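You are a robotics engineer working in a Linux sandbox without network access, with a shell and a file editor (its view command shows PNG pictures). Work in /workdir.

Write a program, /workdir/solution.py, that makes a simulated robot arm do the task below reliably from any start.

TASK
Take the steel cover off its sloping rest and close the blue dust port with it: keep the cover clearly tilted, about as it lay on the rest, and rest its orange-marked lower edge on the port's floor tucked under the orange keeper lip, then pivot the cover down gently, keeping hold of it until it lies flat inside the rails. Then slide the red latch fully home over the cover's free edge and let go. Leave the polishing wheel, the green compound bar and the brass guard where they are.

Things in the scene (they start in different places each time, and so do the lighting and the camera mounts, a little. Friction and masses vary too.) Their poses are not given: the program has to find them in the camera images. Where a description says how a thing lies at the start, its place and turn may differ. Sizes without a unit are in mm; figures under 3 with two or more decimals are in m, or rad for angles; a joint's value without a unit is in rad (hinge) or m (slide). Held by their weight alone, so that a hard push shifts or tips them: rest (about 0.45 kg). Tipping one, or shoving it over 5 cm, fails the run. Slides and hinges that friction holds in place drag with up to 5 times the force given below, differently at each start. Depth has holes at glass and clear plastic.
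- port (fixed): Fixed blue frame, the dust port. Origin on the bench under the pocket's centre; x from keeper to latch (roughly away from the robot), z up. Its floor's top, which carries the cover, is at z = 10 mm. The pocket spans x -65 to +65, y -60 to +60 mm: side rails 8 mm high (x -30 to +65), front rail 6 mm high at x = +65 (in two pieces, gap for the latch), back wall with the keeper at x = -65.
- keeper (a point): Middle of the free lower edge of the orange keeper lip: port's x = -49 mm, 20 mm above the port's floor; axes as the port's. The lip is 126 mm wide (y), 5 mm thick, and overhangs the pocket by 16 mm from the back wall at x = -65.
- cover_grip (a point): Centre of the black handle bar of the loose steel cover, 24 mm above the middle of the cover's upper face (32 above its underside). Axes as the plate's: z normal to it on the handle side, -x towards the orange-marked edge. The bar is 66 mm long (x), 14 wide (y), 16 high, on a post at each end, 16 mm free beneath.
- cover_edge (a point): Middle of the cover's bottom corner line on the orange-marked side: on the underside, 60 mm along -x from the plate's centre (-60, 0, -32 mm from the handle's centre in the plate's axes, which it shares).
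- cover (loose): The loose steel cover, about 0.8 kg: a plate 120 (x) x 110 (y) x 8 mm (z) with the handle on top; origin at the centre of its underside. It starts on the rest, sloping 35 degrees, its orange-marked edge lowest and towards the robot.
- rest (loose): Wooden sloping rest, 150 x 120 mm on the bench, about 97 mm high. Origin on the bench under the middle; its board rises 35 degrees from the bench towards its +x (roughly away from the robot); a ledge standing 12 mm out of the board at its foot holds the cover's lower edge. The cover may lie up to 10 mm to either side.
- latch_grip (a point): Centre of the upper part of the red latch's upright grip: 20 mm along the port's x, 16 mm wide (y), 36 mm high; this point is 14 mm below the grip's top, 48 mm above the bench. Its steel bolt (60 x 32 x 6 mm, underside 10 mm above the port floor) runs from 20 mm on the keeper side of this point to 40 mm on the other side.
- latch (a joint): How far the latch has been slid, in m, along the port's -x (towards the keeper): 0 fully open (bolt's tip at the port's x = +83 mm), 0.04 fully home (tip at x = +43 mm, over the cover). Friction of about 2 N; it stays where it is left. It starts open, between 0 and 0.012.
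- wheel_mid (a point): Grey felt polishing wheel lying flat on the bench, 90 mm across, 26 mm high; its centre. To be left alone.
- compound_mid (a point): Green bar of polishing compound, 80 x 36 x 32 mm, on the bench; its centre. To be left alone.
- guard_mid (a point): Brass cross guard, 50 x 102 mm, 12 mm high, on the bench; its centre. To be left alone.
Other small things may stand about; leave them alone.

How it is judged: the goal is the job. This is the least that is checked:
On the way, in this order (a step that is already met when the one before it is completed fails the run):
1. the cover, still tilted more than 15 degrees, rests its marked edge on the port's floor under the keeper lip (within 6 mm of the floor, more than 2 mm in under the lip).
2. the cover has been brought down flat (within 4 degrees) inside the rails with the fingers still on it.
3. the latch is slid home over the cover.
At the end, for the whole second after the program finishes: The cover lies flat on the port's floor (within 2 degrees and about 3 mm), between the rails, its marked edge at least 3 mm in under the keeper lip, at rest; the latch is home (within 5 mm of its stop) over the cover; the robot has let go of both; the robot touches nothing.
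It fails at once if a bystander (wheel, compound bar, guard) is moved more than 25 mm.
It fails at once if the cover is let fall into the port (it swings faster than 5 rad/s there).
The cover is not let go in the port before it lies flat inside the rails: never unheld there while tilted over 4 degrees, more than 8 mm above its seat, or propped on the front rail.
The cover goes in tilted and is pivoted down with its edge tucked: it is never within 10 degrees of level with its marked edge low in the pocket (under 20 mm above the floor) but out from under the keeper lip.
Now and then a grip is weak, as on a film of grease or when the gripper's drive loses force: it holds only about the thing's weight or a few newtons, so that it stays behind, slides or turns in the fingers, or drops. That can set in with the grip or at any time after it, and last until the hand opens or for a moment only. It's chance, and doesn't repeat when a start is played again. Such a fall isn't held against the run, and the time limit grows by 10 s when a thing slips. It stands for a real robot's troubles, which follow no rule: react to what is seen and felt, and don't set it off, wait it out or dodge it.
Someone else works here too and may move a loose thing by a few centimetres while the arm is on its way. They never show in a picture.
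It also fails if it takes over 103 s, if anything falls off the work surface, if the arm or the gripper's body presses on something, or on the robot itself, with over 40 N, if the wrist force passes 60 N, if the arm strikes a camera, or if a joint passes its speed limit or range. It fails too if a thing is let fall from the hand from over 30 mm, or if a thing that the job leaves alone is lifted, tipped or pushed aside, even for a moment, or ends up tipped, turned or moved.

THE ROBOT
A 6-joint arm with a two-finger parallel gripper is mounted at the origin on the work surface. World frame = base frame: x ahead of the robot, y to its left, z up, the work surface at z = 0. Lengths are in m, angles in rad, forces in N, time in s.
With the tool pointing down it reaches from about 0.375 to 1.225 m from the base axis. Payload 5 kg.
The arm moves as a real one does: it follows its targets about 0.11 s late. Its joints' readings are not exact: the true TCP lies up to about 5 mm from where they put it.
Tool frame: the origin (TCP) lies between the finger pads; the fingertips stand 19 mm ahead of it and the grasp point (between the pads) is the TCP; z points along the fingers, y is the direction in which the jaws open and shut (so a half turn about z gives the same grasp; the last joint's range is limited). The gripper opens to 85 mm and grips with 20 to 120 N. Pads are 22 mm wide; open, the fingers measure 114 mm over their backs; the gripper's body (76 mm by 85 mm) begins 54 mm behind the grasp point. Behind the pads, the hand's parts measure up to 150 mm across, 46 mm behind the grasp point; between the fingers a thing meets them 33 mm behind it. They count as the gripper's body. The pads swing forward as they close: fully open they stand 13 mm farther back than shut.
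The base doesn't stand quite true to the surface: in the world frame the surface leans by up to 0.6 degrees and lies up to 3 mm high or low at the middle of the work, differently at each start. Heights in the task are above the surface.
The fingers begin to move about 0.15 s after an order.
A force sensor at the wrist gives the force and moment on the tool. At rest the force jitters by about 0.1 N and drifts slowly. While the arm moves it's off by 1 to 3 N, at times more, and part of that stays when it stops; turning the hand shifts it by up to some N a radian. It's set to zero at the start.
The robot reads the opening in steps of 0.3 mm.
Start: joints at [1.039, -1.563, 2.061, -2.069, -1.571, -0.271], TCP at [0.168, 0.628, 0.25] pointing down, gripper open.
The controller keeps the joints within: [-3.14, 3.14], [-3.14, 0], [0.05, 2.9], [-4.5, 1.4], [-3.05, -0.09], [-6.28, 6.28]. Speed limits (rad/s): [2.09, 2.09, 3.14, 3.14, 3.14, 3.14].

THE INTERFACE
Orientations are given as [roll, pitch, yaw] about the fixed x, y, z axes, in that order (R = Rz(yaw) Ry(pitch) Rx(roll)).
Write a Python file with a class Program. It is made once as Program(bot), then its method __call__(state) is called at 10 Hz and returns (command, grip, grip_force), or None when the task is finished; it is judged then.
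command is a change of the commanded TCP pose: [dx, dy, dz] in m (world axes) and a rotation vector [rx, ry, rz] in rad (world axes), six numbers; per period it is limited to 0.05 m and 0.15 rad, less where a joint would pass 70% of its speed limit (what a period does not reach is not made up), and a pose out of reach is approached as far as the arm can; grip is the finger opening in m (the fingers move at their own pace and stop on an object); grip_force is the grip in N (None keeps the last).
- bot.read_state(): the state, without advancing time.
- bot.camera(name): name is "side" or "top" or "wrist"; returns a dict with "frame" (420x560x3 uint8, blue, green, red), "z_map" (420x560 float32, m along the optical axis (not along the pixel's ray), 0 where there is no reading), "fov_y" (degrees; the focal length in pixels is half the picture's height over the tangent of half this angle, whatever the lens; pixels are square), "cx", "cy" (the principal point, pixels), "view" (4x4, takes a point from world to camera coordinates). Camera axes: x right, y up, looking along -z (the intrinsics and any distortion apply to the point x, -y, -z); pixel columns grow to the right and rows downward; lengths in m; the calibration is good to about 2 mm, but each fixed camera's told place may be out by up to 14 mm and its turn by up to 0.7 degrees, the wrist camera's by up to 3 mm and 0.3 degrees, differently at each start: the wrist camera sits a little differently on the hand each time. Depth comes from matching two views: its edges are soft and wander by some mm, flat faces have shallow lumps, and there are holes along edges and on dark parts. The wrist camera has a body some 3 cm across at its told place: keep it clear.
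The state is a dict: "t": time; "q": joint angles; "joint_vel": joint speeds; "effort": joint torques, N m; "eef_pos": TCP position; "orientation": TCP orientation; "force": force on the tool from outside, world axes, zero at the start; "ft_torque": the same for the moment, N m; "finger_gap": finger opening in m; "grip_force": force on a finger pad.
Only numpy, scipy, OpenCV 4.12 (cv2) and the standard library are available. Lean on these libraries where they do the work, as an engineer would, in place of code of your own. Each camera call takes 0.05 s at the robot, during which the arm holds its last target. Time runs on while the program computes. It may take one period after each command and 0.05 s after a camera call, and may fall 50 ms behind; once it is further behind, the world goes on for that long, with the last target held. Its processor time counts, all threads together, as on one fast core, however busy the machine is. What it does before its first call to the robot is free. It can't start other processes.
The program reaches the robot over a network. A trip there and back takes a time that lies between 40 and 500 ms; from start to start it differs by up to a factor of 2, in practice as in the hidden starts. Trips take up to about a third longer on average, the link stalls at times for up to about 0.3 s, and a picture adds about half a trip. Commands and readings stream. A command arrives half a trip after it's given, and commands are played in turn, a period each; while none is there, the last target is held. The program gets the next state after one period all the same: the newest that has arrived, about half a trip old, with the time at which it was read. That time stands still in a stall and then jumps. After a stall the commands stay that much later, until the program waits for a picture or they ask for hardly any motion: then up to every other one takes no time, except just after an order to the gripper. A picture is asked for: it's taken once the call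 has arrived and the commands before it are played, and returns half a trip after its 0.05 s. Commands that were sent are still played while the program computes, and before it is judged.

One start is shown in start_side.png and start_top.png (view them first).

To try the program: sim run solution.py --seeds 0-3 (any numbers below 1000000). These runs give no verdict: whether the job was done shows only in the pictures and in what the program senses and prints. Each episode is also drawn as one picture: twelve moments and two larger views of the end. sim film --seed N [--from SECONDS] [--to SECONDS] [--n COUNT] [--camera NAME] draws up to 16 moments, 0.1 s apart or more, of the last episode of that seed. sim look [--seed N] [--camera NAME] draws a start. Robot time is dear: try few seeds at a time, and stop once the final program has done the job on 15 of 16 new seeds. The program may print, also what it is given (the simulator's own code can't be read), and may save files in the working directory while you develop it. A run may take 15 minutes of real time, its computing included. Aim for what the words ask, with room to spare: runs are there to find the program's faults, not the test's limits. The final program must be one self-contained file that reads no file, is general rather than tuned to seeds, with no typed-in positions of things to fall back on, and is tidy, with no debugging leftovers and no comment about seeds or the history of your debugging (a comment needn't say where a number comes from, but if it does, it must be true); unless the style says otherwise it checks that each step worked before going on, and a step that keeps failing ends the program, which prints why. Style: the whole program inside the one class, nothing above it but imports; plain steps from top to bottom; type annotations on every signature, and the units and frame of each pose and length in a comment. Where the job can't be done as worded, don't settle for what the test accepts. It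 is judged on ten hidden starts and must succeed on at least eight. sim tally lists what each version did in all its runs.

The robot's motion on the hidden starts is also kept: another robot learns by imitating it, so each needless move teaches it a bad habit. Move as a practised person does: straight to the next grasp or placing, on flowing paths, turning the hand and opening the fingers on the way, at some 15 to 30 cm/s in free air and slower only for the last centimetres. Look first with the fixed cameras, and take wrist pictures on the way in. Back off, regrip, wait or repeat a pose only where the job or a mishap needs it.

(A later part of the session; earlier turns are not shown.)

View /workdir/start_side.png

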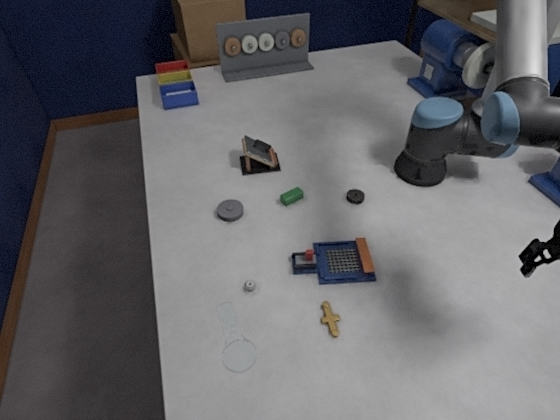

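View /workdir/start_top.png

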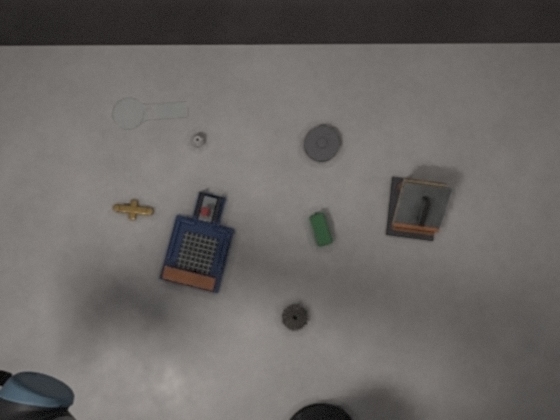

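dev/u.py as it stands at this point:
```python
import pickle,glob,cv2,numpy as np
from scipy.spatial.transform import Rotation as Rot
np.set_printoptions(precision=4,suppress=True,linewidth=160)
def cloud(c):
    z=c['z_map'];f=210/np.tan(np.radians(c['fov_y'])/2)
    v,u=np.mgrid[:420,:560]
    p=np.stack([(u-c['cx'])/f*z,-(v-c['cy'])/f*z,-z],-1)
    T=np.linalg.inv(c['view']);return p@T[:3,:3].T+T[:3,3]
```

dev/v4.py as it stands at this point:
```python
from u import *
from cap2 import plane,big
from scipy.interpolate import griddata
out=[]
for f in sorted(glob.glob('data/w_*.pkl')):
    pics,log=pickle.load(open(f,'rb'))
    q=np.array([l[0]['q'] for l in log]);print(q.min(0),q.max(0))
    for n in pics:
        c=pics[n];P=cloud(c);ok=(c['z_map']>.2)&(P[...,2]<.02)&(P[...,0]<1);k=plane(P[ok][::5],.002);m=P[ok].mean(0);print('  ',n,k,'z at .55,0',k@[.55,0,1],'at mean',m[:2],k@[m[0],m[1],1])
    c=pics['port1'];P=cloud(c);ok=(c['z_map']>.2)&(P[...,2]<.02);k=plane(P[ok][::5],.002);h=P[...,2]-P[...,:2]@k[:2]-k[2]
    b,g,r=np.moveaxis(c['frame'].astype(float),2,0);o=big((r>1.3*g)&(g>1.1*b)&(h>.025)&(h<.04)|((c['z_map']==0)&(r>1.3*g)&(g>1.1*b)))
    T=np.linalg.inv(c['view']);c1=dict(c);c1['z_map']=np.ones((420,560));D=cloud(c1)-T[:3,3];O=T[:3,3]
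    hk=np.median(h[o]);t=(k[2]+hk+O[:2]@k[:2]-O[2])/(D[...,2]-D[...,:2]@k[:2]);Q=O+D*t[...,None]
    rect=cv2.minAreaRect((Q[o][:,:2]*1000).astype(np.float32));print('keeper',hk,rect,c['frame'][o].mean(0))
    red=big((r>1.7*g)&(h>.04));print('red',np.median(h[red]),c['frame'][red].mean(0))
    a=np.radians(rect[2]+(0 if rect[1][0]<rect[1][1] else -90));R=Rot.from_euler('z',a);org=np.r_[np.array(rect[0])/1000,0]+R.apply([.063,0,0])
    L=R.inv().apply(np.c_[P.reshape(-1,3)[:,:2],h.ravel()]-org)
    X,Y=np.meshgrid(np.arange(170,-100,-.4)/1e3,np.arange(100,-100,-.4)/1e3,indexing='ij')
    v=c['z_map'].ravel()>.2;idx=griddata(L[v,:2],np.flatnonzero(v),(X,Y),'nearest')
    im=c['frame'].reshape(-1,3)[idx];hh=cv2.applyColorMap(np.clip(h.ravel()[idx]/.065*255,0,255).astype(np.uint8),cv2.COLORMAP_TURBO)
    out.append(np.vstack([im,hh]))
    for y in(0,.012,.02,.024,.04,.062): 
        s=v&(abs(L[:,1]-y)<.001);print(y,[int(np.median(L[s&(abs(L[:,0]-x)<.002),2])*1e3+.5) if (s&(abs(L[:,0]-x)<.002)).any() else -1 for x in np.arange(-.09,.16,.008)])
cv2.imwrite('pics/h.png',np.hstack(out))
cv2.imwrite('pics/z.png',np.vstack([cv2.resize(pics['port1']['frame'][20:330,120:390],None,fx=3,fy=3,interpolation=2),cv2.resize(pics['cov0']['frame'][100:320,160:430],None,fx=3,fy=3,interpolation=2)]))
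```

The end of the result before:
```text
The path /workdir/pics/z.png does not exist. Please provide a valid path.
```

```bash
cd /workdir; sed -i "s/(X,Y),'nearest')/(X,Y),'nearest').astype(int)/" dev/v4.py; python3 dev/v4.py
```

View /workdir/pics/h.png

View /workdir/pics/z.png

```text
[-0.7405 -1.9378  2.0612 -3.1967 -2.0582 -0.6843] [ 1.039  -1.3627  2.6514 -2.0674 -1.1545  0.8588]
   top [ 0.0073 -0.0047 -0.0025] z at .55,0 0.0015702020323800775 at mean [0.5168 0.0882] 0.0009102136246184373
   port0 [ 0.0147 -0.0006 -0.0077] z at .55,0 0.0003412562354200635 at mean [ 0.5452 -0.1531] 0.00035744323105414005
   port1 [ 0.0147 -0.0007 -0.0078] z at .55,0 0.00030146806057563136 at mean [ 0.5457 -0.1544] 0.0003421680487170767
   cov0 [ 0.0144  0.002  -0.0058] z at .55,0 0.002156613561547168 at mean [0.5746 0.1129] 0.0027393169600093623
   cov1 [ 0.0145  0.0013 -0.0062] z at .55,0 0.0017822295990051907 at mean [0.596  0.1025] 0.002578818596055882
   cov2 [ 0.0144  0.0007 -0.0066] z at .55,0 0.0013814020991981812 at mean [0.6178 0.0822] 0.002416006690122742
   held0 [ 0.0143  0.0007 -0.0065] z at .55,0 0.0013579949749375243 at mean [0.6137 0.0851] 0.0023291391380196036
   held1 [ 0.0148  0.0011 -0.0061] z at .55,0 0.0020396738679801345 at mean [0.6244 0.0737] 0.0032178014916232935
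   held2 [ 0.0141 -0.0079 -0.0077] z at .55,0 3.880374525850206e-05 at mean [ 0.7176 -0.1709] 0.0037432169874556352
   held3 [ 0.0139 -0.008  -0.0081] z at .55,0 -0.0004725262103650388 at mean [ 0.6663 -0.1736] 0.0025322104839735245
keeper 0.0349875405050119 ((490.0346374511719, -117.73506164550781), (30.376880645751953, 124.87879180908203), 3.4490251541137695) [ 77.8927 105.6545 166.68  ]
red 0.06191715897376267 [ 70.9503  69.8952 144.291 ]
0 [-1, 28, 35, 35, 35, 11, 11, 11, 11, 12, 11, 11, 11, 11, 11, 11, 11, 11, 10, 10, 10, 14, 27, 62, 62, 40, 26, 26, -1, -1, -1, -1]
0.012 [-1, -1, 35, 35, 34, 32, 11, 11, 11, 11, 11, 11, 11, 11, 11, 11, 11, 10, 10, 10, 10, 16, 26, 38, 40, 33, 26, 26, -1, -1, -1, -1]
0.02 [13, 30, 35, 35, 35, 27, 11, 11, 11, 11, 11, 11, 12, 11, 11, 11, 11, 10, 10, 10, 10, 10, 26, 27, 27, 27, 27, 27, -1, -1, -1, -1]
0.024 [18, 29, 35, 35, 35, 32, 11, 11, 11, 11, 11, 11, 11, 11, 11, 11, 12, 10, 10, 10, 13, 10, 27, 27, 27, 27, 27, 27, -1, -1, -1, -1]
0.04 [-1, 28, 35, 35, 35, 33, 11, 11, 11, 10, 11, 10, 11, 11, 10, 11, 11, 11, 10, 11, 16, 10, 0, 0, 0, 0, 0, 0, 0, -1, -1, -1]
0.062 [18, 28, 33, 35, 14, 11, 10, 10, 18, 18, 18, 18, 18, 18, 18, 18, 18, 18, 18, 18, 12, 10, 0, 0, 0, 0, 0, 0, 0, -1, -1, -1]
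[-1.366  -2.3681  2.0612 -3.306  -1.7339 -1.1751] [ 1.039  -1.4537  2.7838 -2.0688 -0.9972  0.2374]
   top [-0.0105 -0.0009 -0.0064] z at .55,0 -0.012227631753824915 at mean [0.5186 0.0951] -0.011983748425236102
   port0 [ 0.0012 -0.0022  0.0025] z at .55,0 0.003121441799319654 at mean [0.5394 0.1272] 0.002825940278052737
   port1 [ 0.001  -0.0022  0.0025] z at .55,0 0.0031034930432393003 at mean [0.5403 0.1258] 0.0028161936235710024
   cov0 [-0.0082 -0.0167  0.0057] z at .55,0 0.0011976067037768358 at mean [ 0.5018 -0.2405] 0.005604916528318521
   cov1 [-0.0067 -0.0163  0.0047] z at .55,0 0.0010847034126216081 at mean [ 0.5363 -0.2612] 0.005435300481987654
   cov2 [-0.0057 -0.0161  0.0039] z at .55,0 0.0007196441692526303 at mean [ 0.5616 -0.2622] 0.004875324587465549
   held0 [-0.0058 -0.0161  0.0039] z at .55,0 0.0006891223165557763 at mean [ 0.5575 -0.2604] 0.004827271382623969
   held1 [-0.0059 -0.0164  0.0046] z at .55,0 0.001362914940525743 at mean [ 0.5733 -0.2806] 0.005824905337587647
   held2 [-0.0007 -0.0089  0.006 ] z at .55,0 0.0056457005602890825 at mean [0.6976 0.062 ] 0.004991478536373272
   held3 [-0.0008 -0.0088  0.0058] z at .55,0 0.005359389586510517 at mean [0.6481 0.0848] 0.004533615843492182
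keeper 0.03498956252738955 ((500.2172546386719, 157.38648986816406), (122.64628601074219, 30.015459060668945), 76.43851470947266) [ 85.3921 102.7421 155.9718]
red 0.06196377861735469 [ 50.1687  48.5612 107.5452]
0 [16, 29, 35, 35, 34, 30, 11, 11, 11, 11, 11, 11, 11, 11, 11, 11, 11, 10, 10, 10, 10, 15, 30, 62, 62, 52, 26, -1, -1, -1, -1, -1]
0.012 [-1, 31, 35, 36, 35, 29, 11, 12, 11, 11, 11, 11, 12, 11, 12, 11, 11, 11, 10, 10, 10, 20, 26, 27, 27, 27, 26, -1, -1, -1, -1, -1]
0.02 [-1, 30, 35, 35, 35, 33, 11, 11, 11, 11, 11, 11, 11, 11, 11, 11, 11, 10, 10, 10, 10, 9, 27, 27, 27, 27, 27, -1, -1, -1, -1, -1]
0.024 [13, 28, 35, 35, 35, 26, 11, 11, 11, 11, 11, 11, 10, 11, 11, 10, 11, 10, 10, 10, 16, 10, 27, 27, 27, 27, 27, -1, -1, -1, -1, -1]
0.04 [12, 27, 35, 35, 35, 26, 11, 11, 11, 11, 11, 10, 11, 11, 11, 11, 10, 10, 10, 10, 16, 10, 0, 0, 0, 0, 0, 0, -1, -1, -1, -1]
0.062 [14, 27, 34, 32, 21, 11, 10, 11, 18, 18, 18, 18, 18, 18, 18, 18, 18, 18, 18, 18, 10, 10, 0, 0, 0, 0, 0, 0, -1, -1, -1, -1]
[-1.4353 -2.2542  2.0612 -3.1737 -1.8774 -1.2265] [ 1.039  -1.3622  2.7675 -2.0688 -0.988   0.4697]
   top [0.0059 0.0095 0.0025] z at .55,0 0.005681772930753904 at mean [0.5304 0.0687] 0.006219773555974041
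   port0 [ 0.0095  0.0047 -0.0044] z at .55,0 0.0007959120844046466 at mean [0.5617 0.2572] 0.0021226786198257188
   port1 [ 0.0095  0.0047 -0.0045] z at .55,0 0.0007738246184551415 at mean [0.5632 0.2559] 0.002104812108958881
   cov0 [ 0.0001 -0.0084 -0.0045] z at .55,0 -0.004428650963789276 at mean [ 0.4955 -0.2984] -0.0019215381317304794
   cov1 [ 0.0008 -0.0082 -0.0052] z at .55,0 -0.004780603977883384 at mean [ 0.501  -0.3183] -0.002211735843314811
   cov2 [ 0.0018 -0.0081 -0.0061] z at .55,0 -0.005111482356252275 at mean [ 0.5264 -0.3287] -0.0024787132777229657
   held0 [ 0.0018 -0.008  -0.0061] z at .55,0 -0.005092811722746251 at mean [ 0.522 -0.326] -0.002536505055362457
   held1 [ 0.0016 -0.0085 -0.0054] z at .55,0 -0.00450106136232126 at mean [ 0.5416 -0.3337] -0.0016645038496750759
   held2 [ 0.0085  0.0016 -0.0033] z at .55,0 0.0013847913544304566 at mean [0.7144 0.1922] 0.0030945158512704096
   held3 [ 0.0084  0.0018 -0.0034] z at .55,0 0.0011805422153704712 at mean [0.6651 0.209 ] 0.0025158329275364296
keeper 0.03495809476064848 ((505.4893493652344, 295.0887451171875), (125.76028442382812, 31.227025985717773), 76.71106719970703) [ 74.0858 103.6438 160.9328]
red 0.06193369186172303 [ 65.5407  64.5714 133.157 ]
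0 [-1, 30, 35, 35, 34, 11, 11, 11, 11, 11, 11, 11, 11, 11, 11, 11, 11, 10, 10, 10, 10, 21, 27, 62, 62, 31, 27, 26, 26, 10, -1, -1]
0.012 [-1, -1, 35, 35, 34, 33, 11, 11, 11, 11, 11, 11, 11, 12, 12, 11, 11, 11, 10, 10, 10, 21, 26, 28, 27, 26, 26, 27, 26, 11, -1, -1]
0.02 [-1, 27, 35, 35, 35, 33, 11, 11, 10, 10, 10, 11, 11, 11, 11, 11, 11, 10, 10, 10, 10, 10, 27, 27, 27, 27, 27, 27, 27, 27, -1, -1]
0.024 [-1, 27, 35, 35, 34, 32, 11, 11, 11, 11, 11, 11, 11, 11, 11, 11, 11, 10, 10, 10, 12, 10, 28, 28, 27, 27, 27, 27, 27, 27, -1, -1]
0.04 [-1, 30, 36, 35, 24, 32, 11, 11, 11, 11, 11, 11, 11, 11, 11, 11, 11, 10, 10, 10, 16, 10, 0, 0, 0, 0, 0, 0, 0, 0, -1, -1]
0.062 [-1, 28, 35, 35, 24, 11, 10, 10, 17, 18, 17, 17, 18, 17, 18, 18, 18, 18, 18, 18, 11, 10, 0, 0, 0, 0, 0, 0, 0, 0, -1, -1]
```

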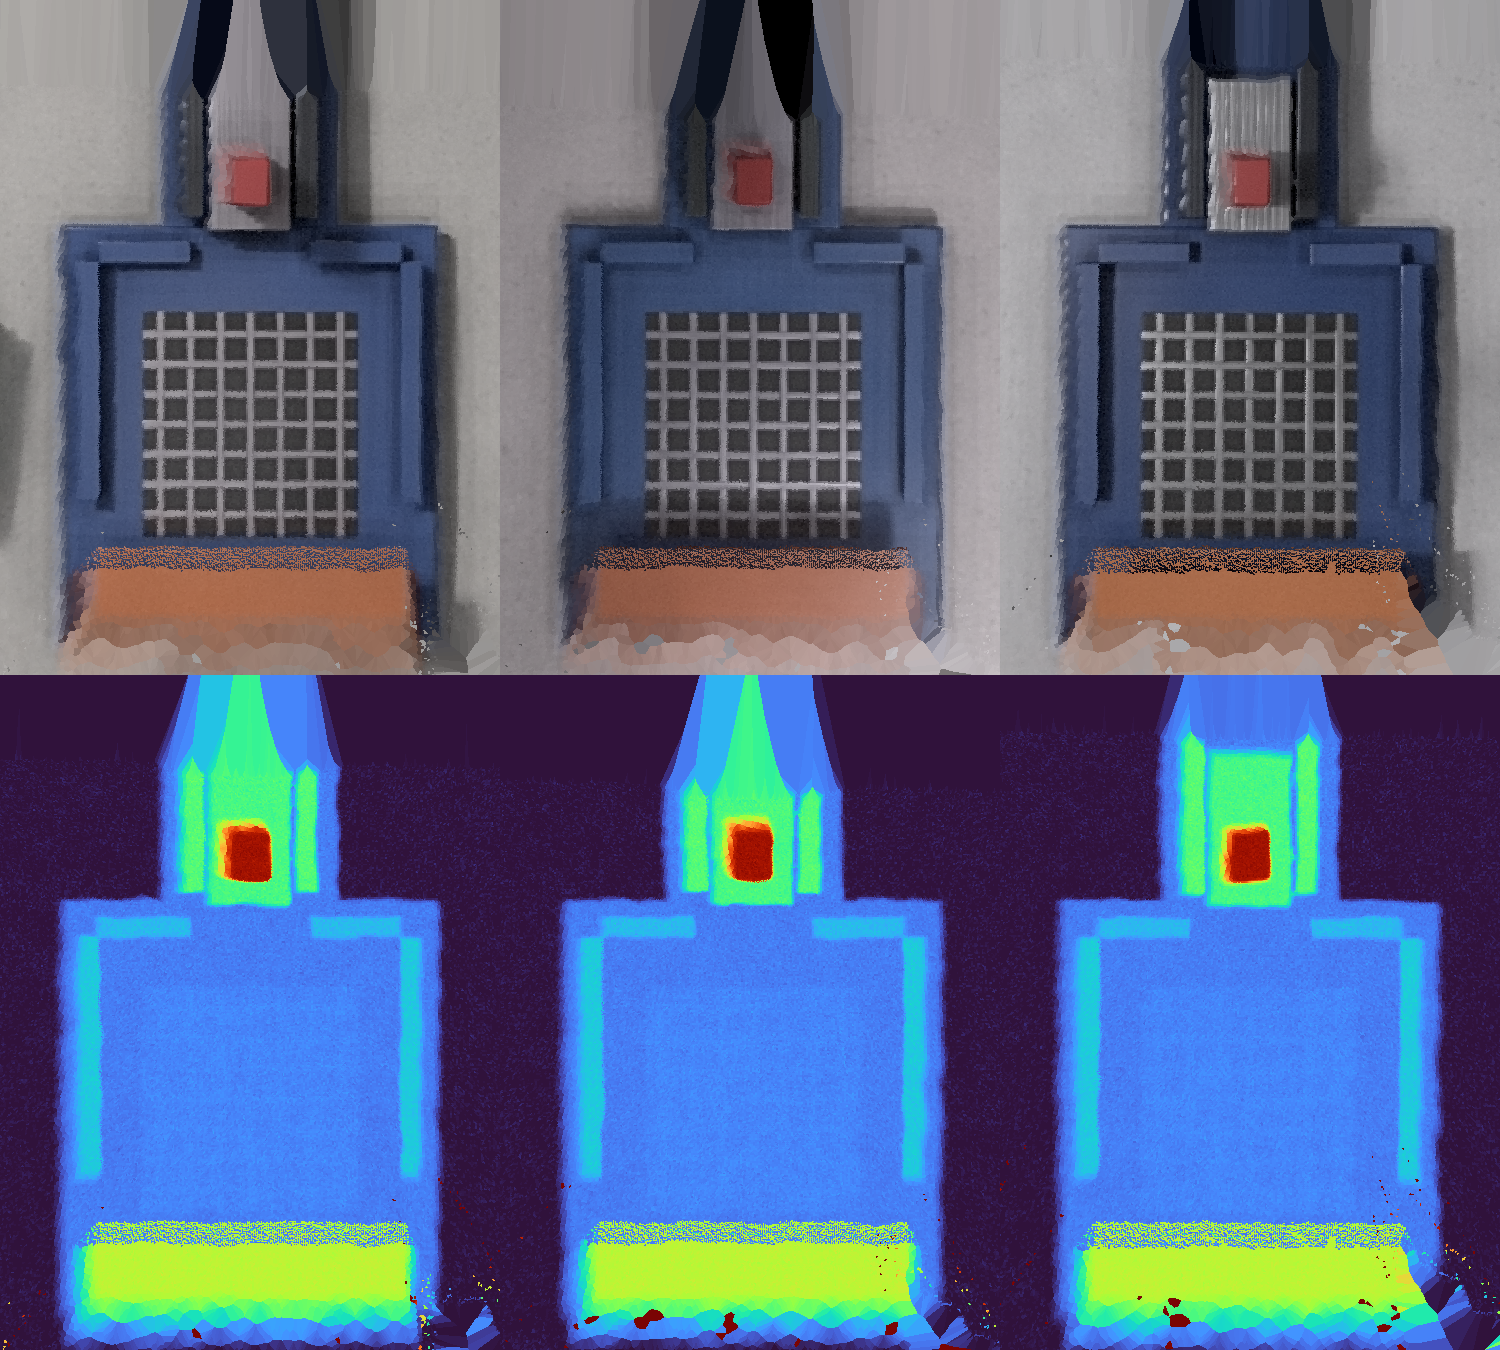

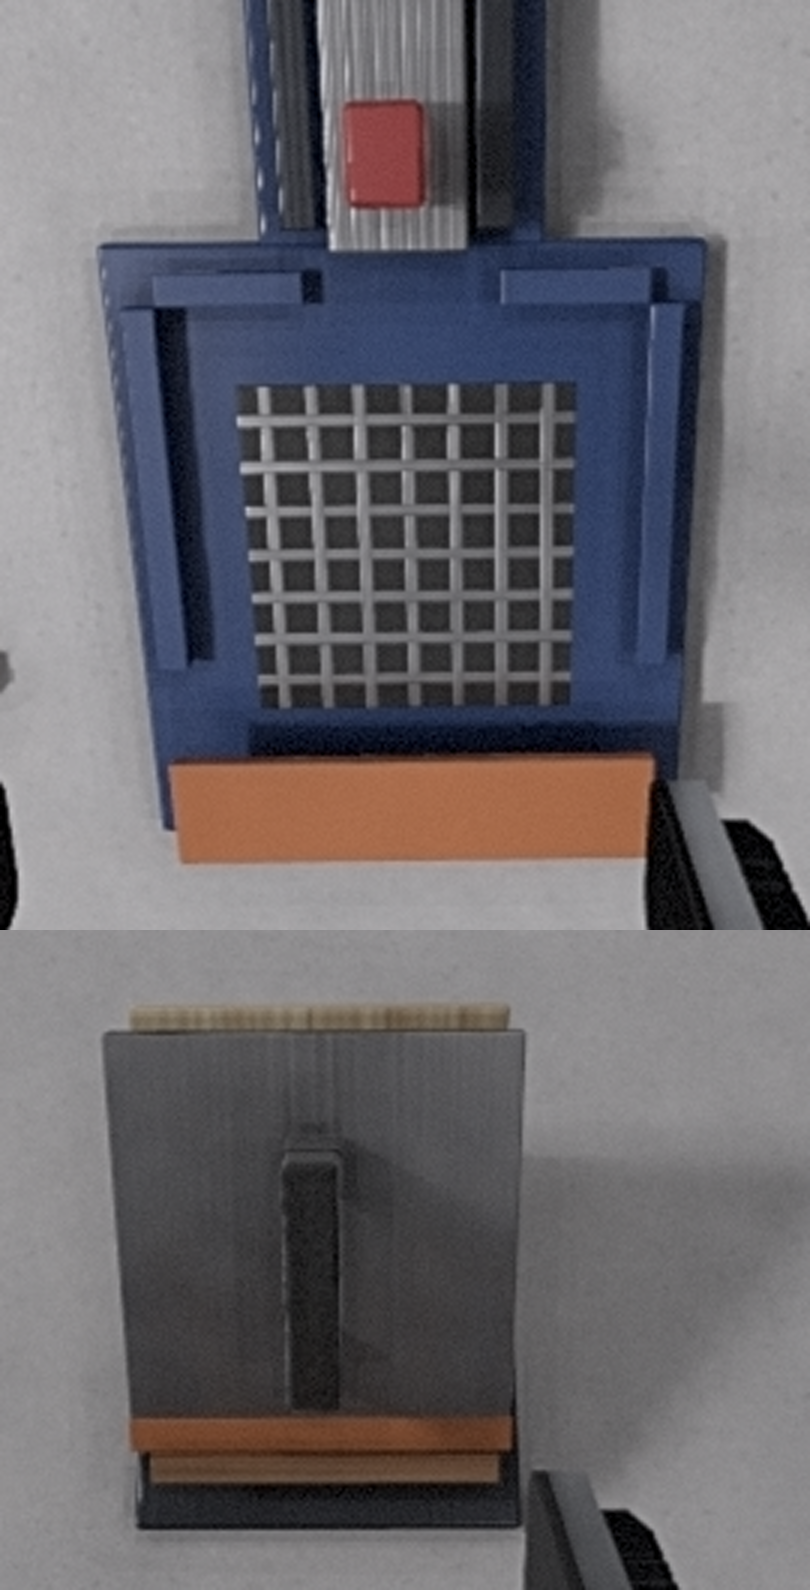

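```bash
cd /workdir; cat > dev/v5.py <<'E'
from u import *
from scipy.optimize import least_squares
def TT(st):
    T=np.eye(4);T[:3,:3]=Rot.from_euler('xyz',st['orientation']).as_matrix();T[:3,3]=st['eef_pos'];return T
L=[]
for f in sorted(glob.glob('data/w_*.pkl')):
    pics,log=pickle.load(open(f,'rb'));L+=log
    for n in ('port0','port1','cov0','cov1'):
        c=pics[n];print(n,(np.linalg.inv(TT(c['st']))@np.linalg.inv(c['view']))[:3,3]*1e3)
for i,(st,p,r,g) in enumerate(log):
    if 95<i<165: print(i,round(st['t'],2),(p-st['eef_pos'])*1e3,g,st['finger_gap'],round(st['grip_force'],1),st['force'])
def fk(q,k):
    T=np.diag([-1.,-1,1,1])
    for qi,d,a,al in zip(q,[k[0],0,0,k[3],k[4],k[5]],[0,-k[1],-k[2],0,0,0],[np.pi/2,0,0,np.pi/2,-np.pi/2,0]):
        c,s,ca,sa=np.cos(qi),np.sin(qi),np.cos(al),np.sin(al);T=T@np.array([[c,-s*ca,s*sa,a*c],[s,c*ca,-c*sa,a*s],[0,sa,ca,d],[0,0,0,1]])
    return T
r=least_squares(lambda k:np.concatenate([fk(l[0]['q'],k)[:3,3]-l[0]['eef_pos'] for l in L[::10]]),[.18,.61,.57,.17,.12,.27]);print(r.x,abs(r.fun).max())
print(np.linalg.inv(fk(L[0][0]['q'],r.x))@TT(L[0][0]))
E
python3 dev/v5.py
```

```text
port0 [  78.8466   19.4576 -123.3619]
port1 [  79.2774   20.6188 -123.2468]
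cov0 [  79.2711   20.6115 -123.2441]
cov1 [  79.2691   20.6356 -123.2254]
port0 [  78.0788   19.3198 -123.4626]
port1 [  79.2782   20.6211 -123.2496]
cov0 [  79.2735   20.6337 -123.2512]
cov1 [  79.2535   20.6113 -123.213 ]
port0 [  77.7607   19.3847 -123.5167]
port1 [  79.2799   20.6178 -123.2497]
cov0 [  79.2752   20.6249 -123.2474]
cov1 [  79.2531   20.6142 -123.2179]
96 11.42 [  7.0781  -3.0073 -16.3265] 0.05 0.050116 0.0 [-0.9491 -0.4494 -0.0671]
97 12.04 [ 2.4855 -0.4044 -3.5995] 0.05 0.050116 0.0 [-1.5443 -0.6921 -0.0716]
98 12.14 [ 5.276  -0.8506 -7.6436] 0.05 0.050116 0.0 [-1.4277 -0.5695 -0.0947]
99 12.3 [  8.8107  -1.4206 -12.767 ] 0.05 0.050116 0.0 [-1.4799 -0.5183 -0.0068]
100 12.42 [ 12.6987  -2.036  -18.4321] 0.05 0.050116 0.0 [-1.5549 -0.4624  0.104 ]
101 12.52 [ 16.2211  -2.5709 -23.5805] 0.05 0.050116 0.0 [-1.4703 -0.9163 -0.0706]
102 12.6 [ 19.2138  -3.0334 -27.9544] 0.05 0.050116 0.0 [-1.9585 -0.7819 -0.0772]
103 12.68 [ 21.4473  -3.3782 -31.1871] 0.05 0.050116 0.0 [-1.8455 -0.4911  0.5042]
104 12.82 [ 20.6332  -3.2235 -29.9969] 0.05 0.050116 0.0 [-1.5059 -0.0838  0.3307]
105 12.92 [ 20.4441  -3.1906 -29.7079] 0.05 0.050116 0.0 [-2.1247 -0.2871 -0.0687]
106 13.0 [ 19.6219  -3.0599 -28.5029] 0.05 0.050116 0.0 [-1.6008 -0.6978 -0.218 ]
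107 13.12 [ 16.5066  -2.5851 -23.9403] 0.05 0.050116 0.0 [-1.4375 -0.4105  0.022 ]
108 13.22 [ 12.6     -1.9545 -18.2898] 0.05 0.050116 0.0 [-1.4988 -0.559  -0.2876]
109 13.3 [  9.5866  -1.4804 -13.8986] 0.05 0.050116 0.0 [-1.7428 -0.0383 -0.0892]
110 13.34 [  8.0221  -1.2388 -11.6224] 0.05 0.050116 0.0 [-1.4449 -0.5726 -0.5101]
111 13.53 [ 2.5538 -0.4011 -3.6318] 0.05 0.050116 0.0 [-1.342  -0.3929 -0.2643]
112 13.62 [ 0.9968 -0.17   -1.3376] 0 0.050116 0.0 [-1.3357 -0.7713 -0.0752]
113 14.18 [-0.0012 -0.0007  0.0001] 0 0.050116 0.0 [-1.5114 -0.517  -0.2656]
114 14.32 [-0.0015  0.0003 -0.0017] 0 0.050116 0.0 [-1.4463 -0.4265 -0.0971]
115 14.43 [-0.0008  0.0004 -0.0014] 0 0.050116 0.0 [-1.439  -0.5333 -0.2348]
116 14.53 [-0.0012 -0.0005 -0.001 ] 0 0.050116 0.0 [-1.5541 -0.3844 -0.2418]
117 14.62 [-0.0012  0.     -0.0009] 0 0.041808 0.0 [-1.4478 -0.4869 -0.2285]
118 14.71 [-0.0012 -0.0012 -0.0004] 0 0.027872 0.0 [-1.3493 -0.4436 -0.2553]
119 14.82 [-0.0517 -0.0624 -0.0479] 0 0.012596 77.9 [3.2253 0.0349 7.4248]
120 14.92 [-0.1163  0.1063 -0.1782] 0 0.012060000000000001 97.6 [-1.1499  0.413   3.1727]
121 15.02 [-0.1167  0.1041 -0.1788] 0 0.012060000000000001 97.6 [-1.1702  0.4258  3.1255]
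122 15.11 [-0.1158  0.1057 -0.1789] 0 0.012060000000000001 97.6 [-1.1126  0.4723  3.0903]
123 15.22 [-0.1165  0.1038 -0.1777] 0 0.012060000000000001 97.6 [-1.0461  0.3707  3.1265]
124 15.32 [-0.1167  0.1039 -0.1776] 0 0.012060000000000001 97.6 [-1.1439  0.4377  3.2187]
125 15.41 [-0.8452  0.2237  3.456 ] 0 0.012060000000000001 97.6 [-1.0612  0.368   3.1949]
126 16.07 [-2.7675  0.5344 13.0378] 0 0.012060000000000001 97.6 [-1.1317  0.4308  3.2354]
127 16.15 [-5.4864  0.9689 26.5852] 0 0.012060000000000001 97.6 [-1.0741  0.4343  3.2064]
128 16.27 [-8.6026  1.4709 42.1141] 0 0.012060000000000001 97.6 [-1.0563  0.3981  3.1418]
129 16.37 [-11.6362   1.9774  57.5808] 0 0.012060000000000001 97.3 [ 0.5202 -1.9077 -4.8521]
130 16.44 [-13.7551   1.9601  70.1784] 0 0.012060000000000001 97.4 [-0.953  -0.1831 -9.9919]
131 16.48 [-15.2099   2.0341  78.2043] 0 0.012060000000000001 97.4 [ -1.3307  -0.6957 -10.662 ]
132 16.65 [-12.774    1.6545  66.1611] 0 0.012060000000000001 97.4 [-1.1549 -0.7098 -9.8206]
133 16.76 [-9.7472  1.2685 50.736 ] 0 0.012060000000000001 97.4 [-2.2398 -0.91   -8.8672]
134 16.79 [-8.7477  1.1299 45.6497] 0 0.012060000000000001 97.4 [-1.8213 -0.7838 -9.3427]
135 16.93 [-4.7852  0.5445 25.5762] 0 0.012060000000000001 97.4 [-1.7556 -0.7971 -8.0976]
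136 17.04 [-1.5175  1.2111 11.1895] 0 0.012060000000000001 97.5 [-1.9519 -0.3145 -7.9381]
137 17.77 [1.8768 4.0307 0.8946] 0 0.012060000000000001 97.5 [-1.4536 -0.547  -9.1507]
138 17.88 [3.7781 9.5774 0.9975] 0 0.012060000000000001 97.5 [-1.4491 -0.5105 -9.2   ]
139 17.98 [ 6.3646 17.1182  1.1378] 0 0.012060000000000001 97.5 [-1.5325 -0.5317 -9.0502]
140 18.02 [ 9.5333 26.4209  1.302 ] 0 0.012060000000000001 97.5 [-1.6556 -0.819  -9.0516]
141 18.09 [13.2087 37.0905  1.497 ] 0 0.012060000000000001 97.5 [-1.5787 -0.9851 -9.2293]
142 18.27 [15.8737 44.9511  1.6128] 0 0.012060000000000001 97.5 [-1.6688 -0.9255 -8.9785]
143 18.32 [19.7943 56.3655  1.836 ] 0 0.012060000000000001 97.5 [-1.4787 -1.1057 -8.8338]
144 18.41 [23.3793 66.8559  2.0212] 0 0.012060000000000001 97.5 [-1.0362  0.3457 -8.7782]
145 18.57 [25.1465 72.0953  2.1083] 0 0.012060000000000001 97.5 [-1.7361 -0.6473 -9.4487]
146 18.64 [28.6319 82.2562  2.3204] 0 0.012060000000000001 97.5 [-1.5591 -0.7488 -8.8068]
147 18.73 [31.7275 91.3092  2.5055] 0 0.012060000000000001 97.5 [-1.0308 -0.5665 -8.8712]
148 18.84 [33.2601 95.719   2.6209] 0 0.012060000000000001 97.5 [ 0.2899  2.3919 -8.9964]
149 18.96 [ 35.6562 102.7935   2.727 ] 0 0.012060000000000001 97.5 [-1.5408 -1.0128 -9.0008]
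150 18.97 [ 42.4538 122.6435   3.083 ] 0 0.012060000000000001 97.5 [-1.762  -1.1863 -9.3358]
151 19.16 [ 39.116  112.9191   3.0046] 0 0.012060000000000001 97.5 [-1.8328 -0.6255 -8.6072]
152 19.27 [ 39.8933 115.1033   3.0612] 0 0.012060000000000001 97.5 [-0.1617  1.7532 -8.5952]
153 19.38 [ 43.0973 124.0323   3.2874] 0 0.012060000000000001 97.6 [-2.3527 -2.3309 -9.6221]
154 19.43 [ 47.4375 137.1092   3.4041] 0 0.012060000000000001 97.6 [-2.2777 -1.4303 -9.7578]
155 19.56 [ 46.7132 134.9763   3.4263] 0 0.012060000000000001 97.6 [-1.1638 -0.8063 -9.5732]
156 19.67 [ 46.4972 134.2442   3.4404] 0 0.012060000000000001 97.6 [-1.1823 -0.8912 -8.9879]
157 19.77 [ 46.5684 134.4007   3.4395] 0 0.012060000000000001 97.6 [-1.5726 -0.6694 -8.6582]
158 19.84 [ 48.2193 139.1957   3.5145] 0 0.012060000000000001 97.6 [-1.8831 -1.3137 -8.9518]
159 19.97 [ 45.8707 132.3438   3.3775] 0 0.012060000000000001 97.6 [-1.9323 -0.6375 -9.8283]
160 20.07 [ 45.102  130.1203   3.3254] 0 0.012060000000000001 97.6 [-1.525  -0.4594 -8.6069]
161 20.18 [ 43.4283 125.276    3.2254] 0 0.012060000000000001 97.6 [-0.9619 -0.2904 -9.2211]
162 20.24 [ 44.5824 128.6653   3.2751] 0 0.012060000000000001 97.6 [-1.2161 -0.1708 -9.2595]
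163 20.38 [ 40.5183 116.8556   3.0565] 0 0.012060000000000001 97.6 [-1.2962 -0.3936 -9.5156]
164 20.47 [ 39.252  113.178    2.9855] 0 0.012060000000000001 97.6 [-1.8835  0.1752 -8.539 ]
[0.181  0.613  0.571  0.174  0.12   0.2709] 6.0193516837614425e-12
[[ 0.  1.  0. -0.]
 [-1.  0.  0.  0.]
 [ 0. -0.  1. -0.]
 [ 0.  0.  0.  1.]]
```

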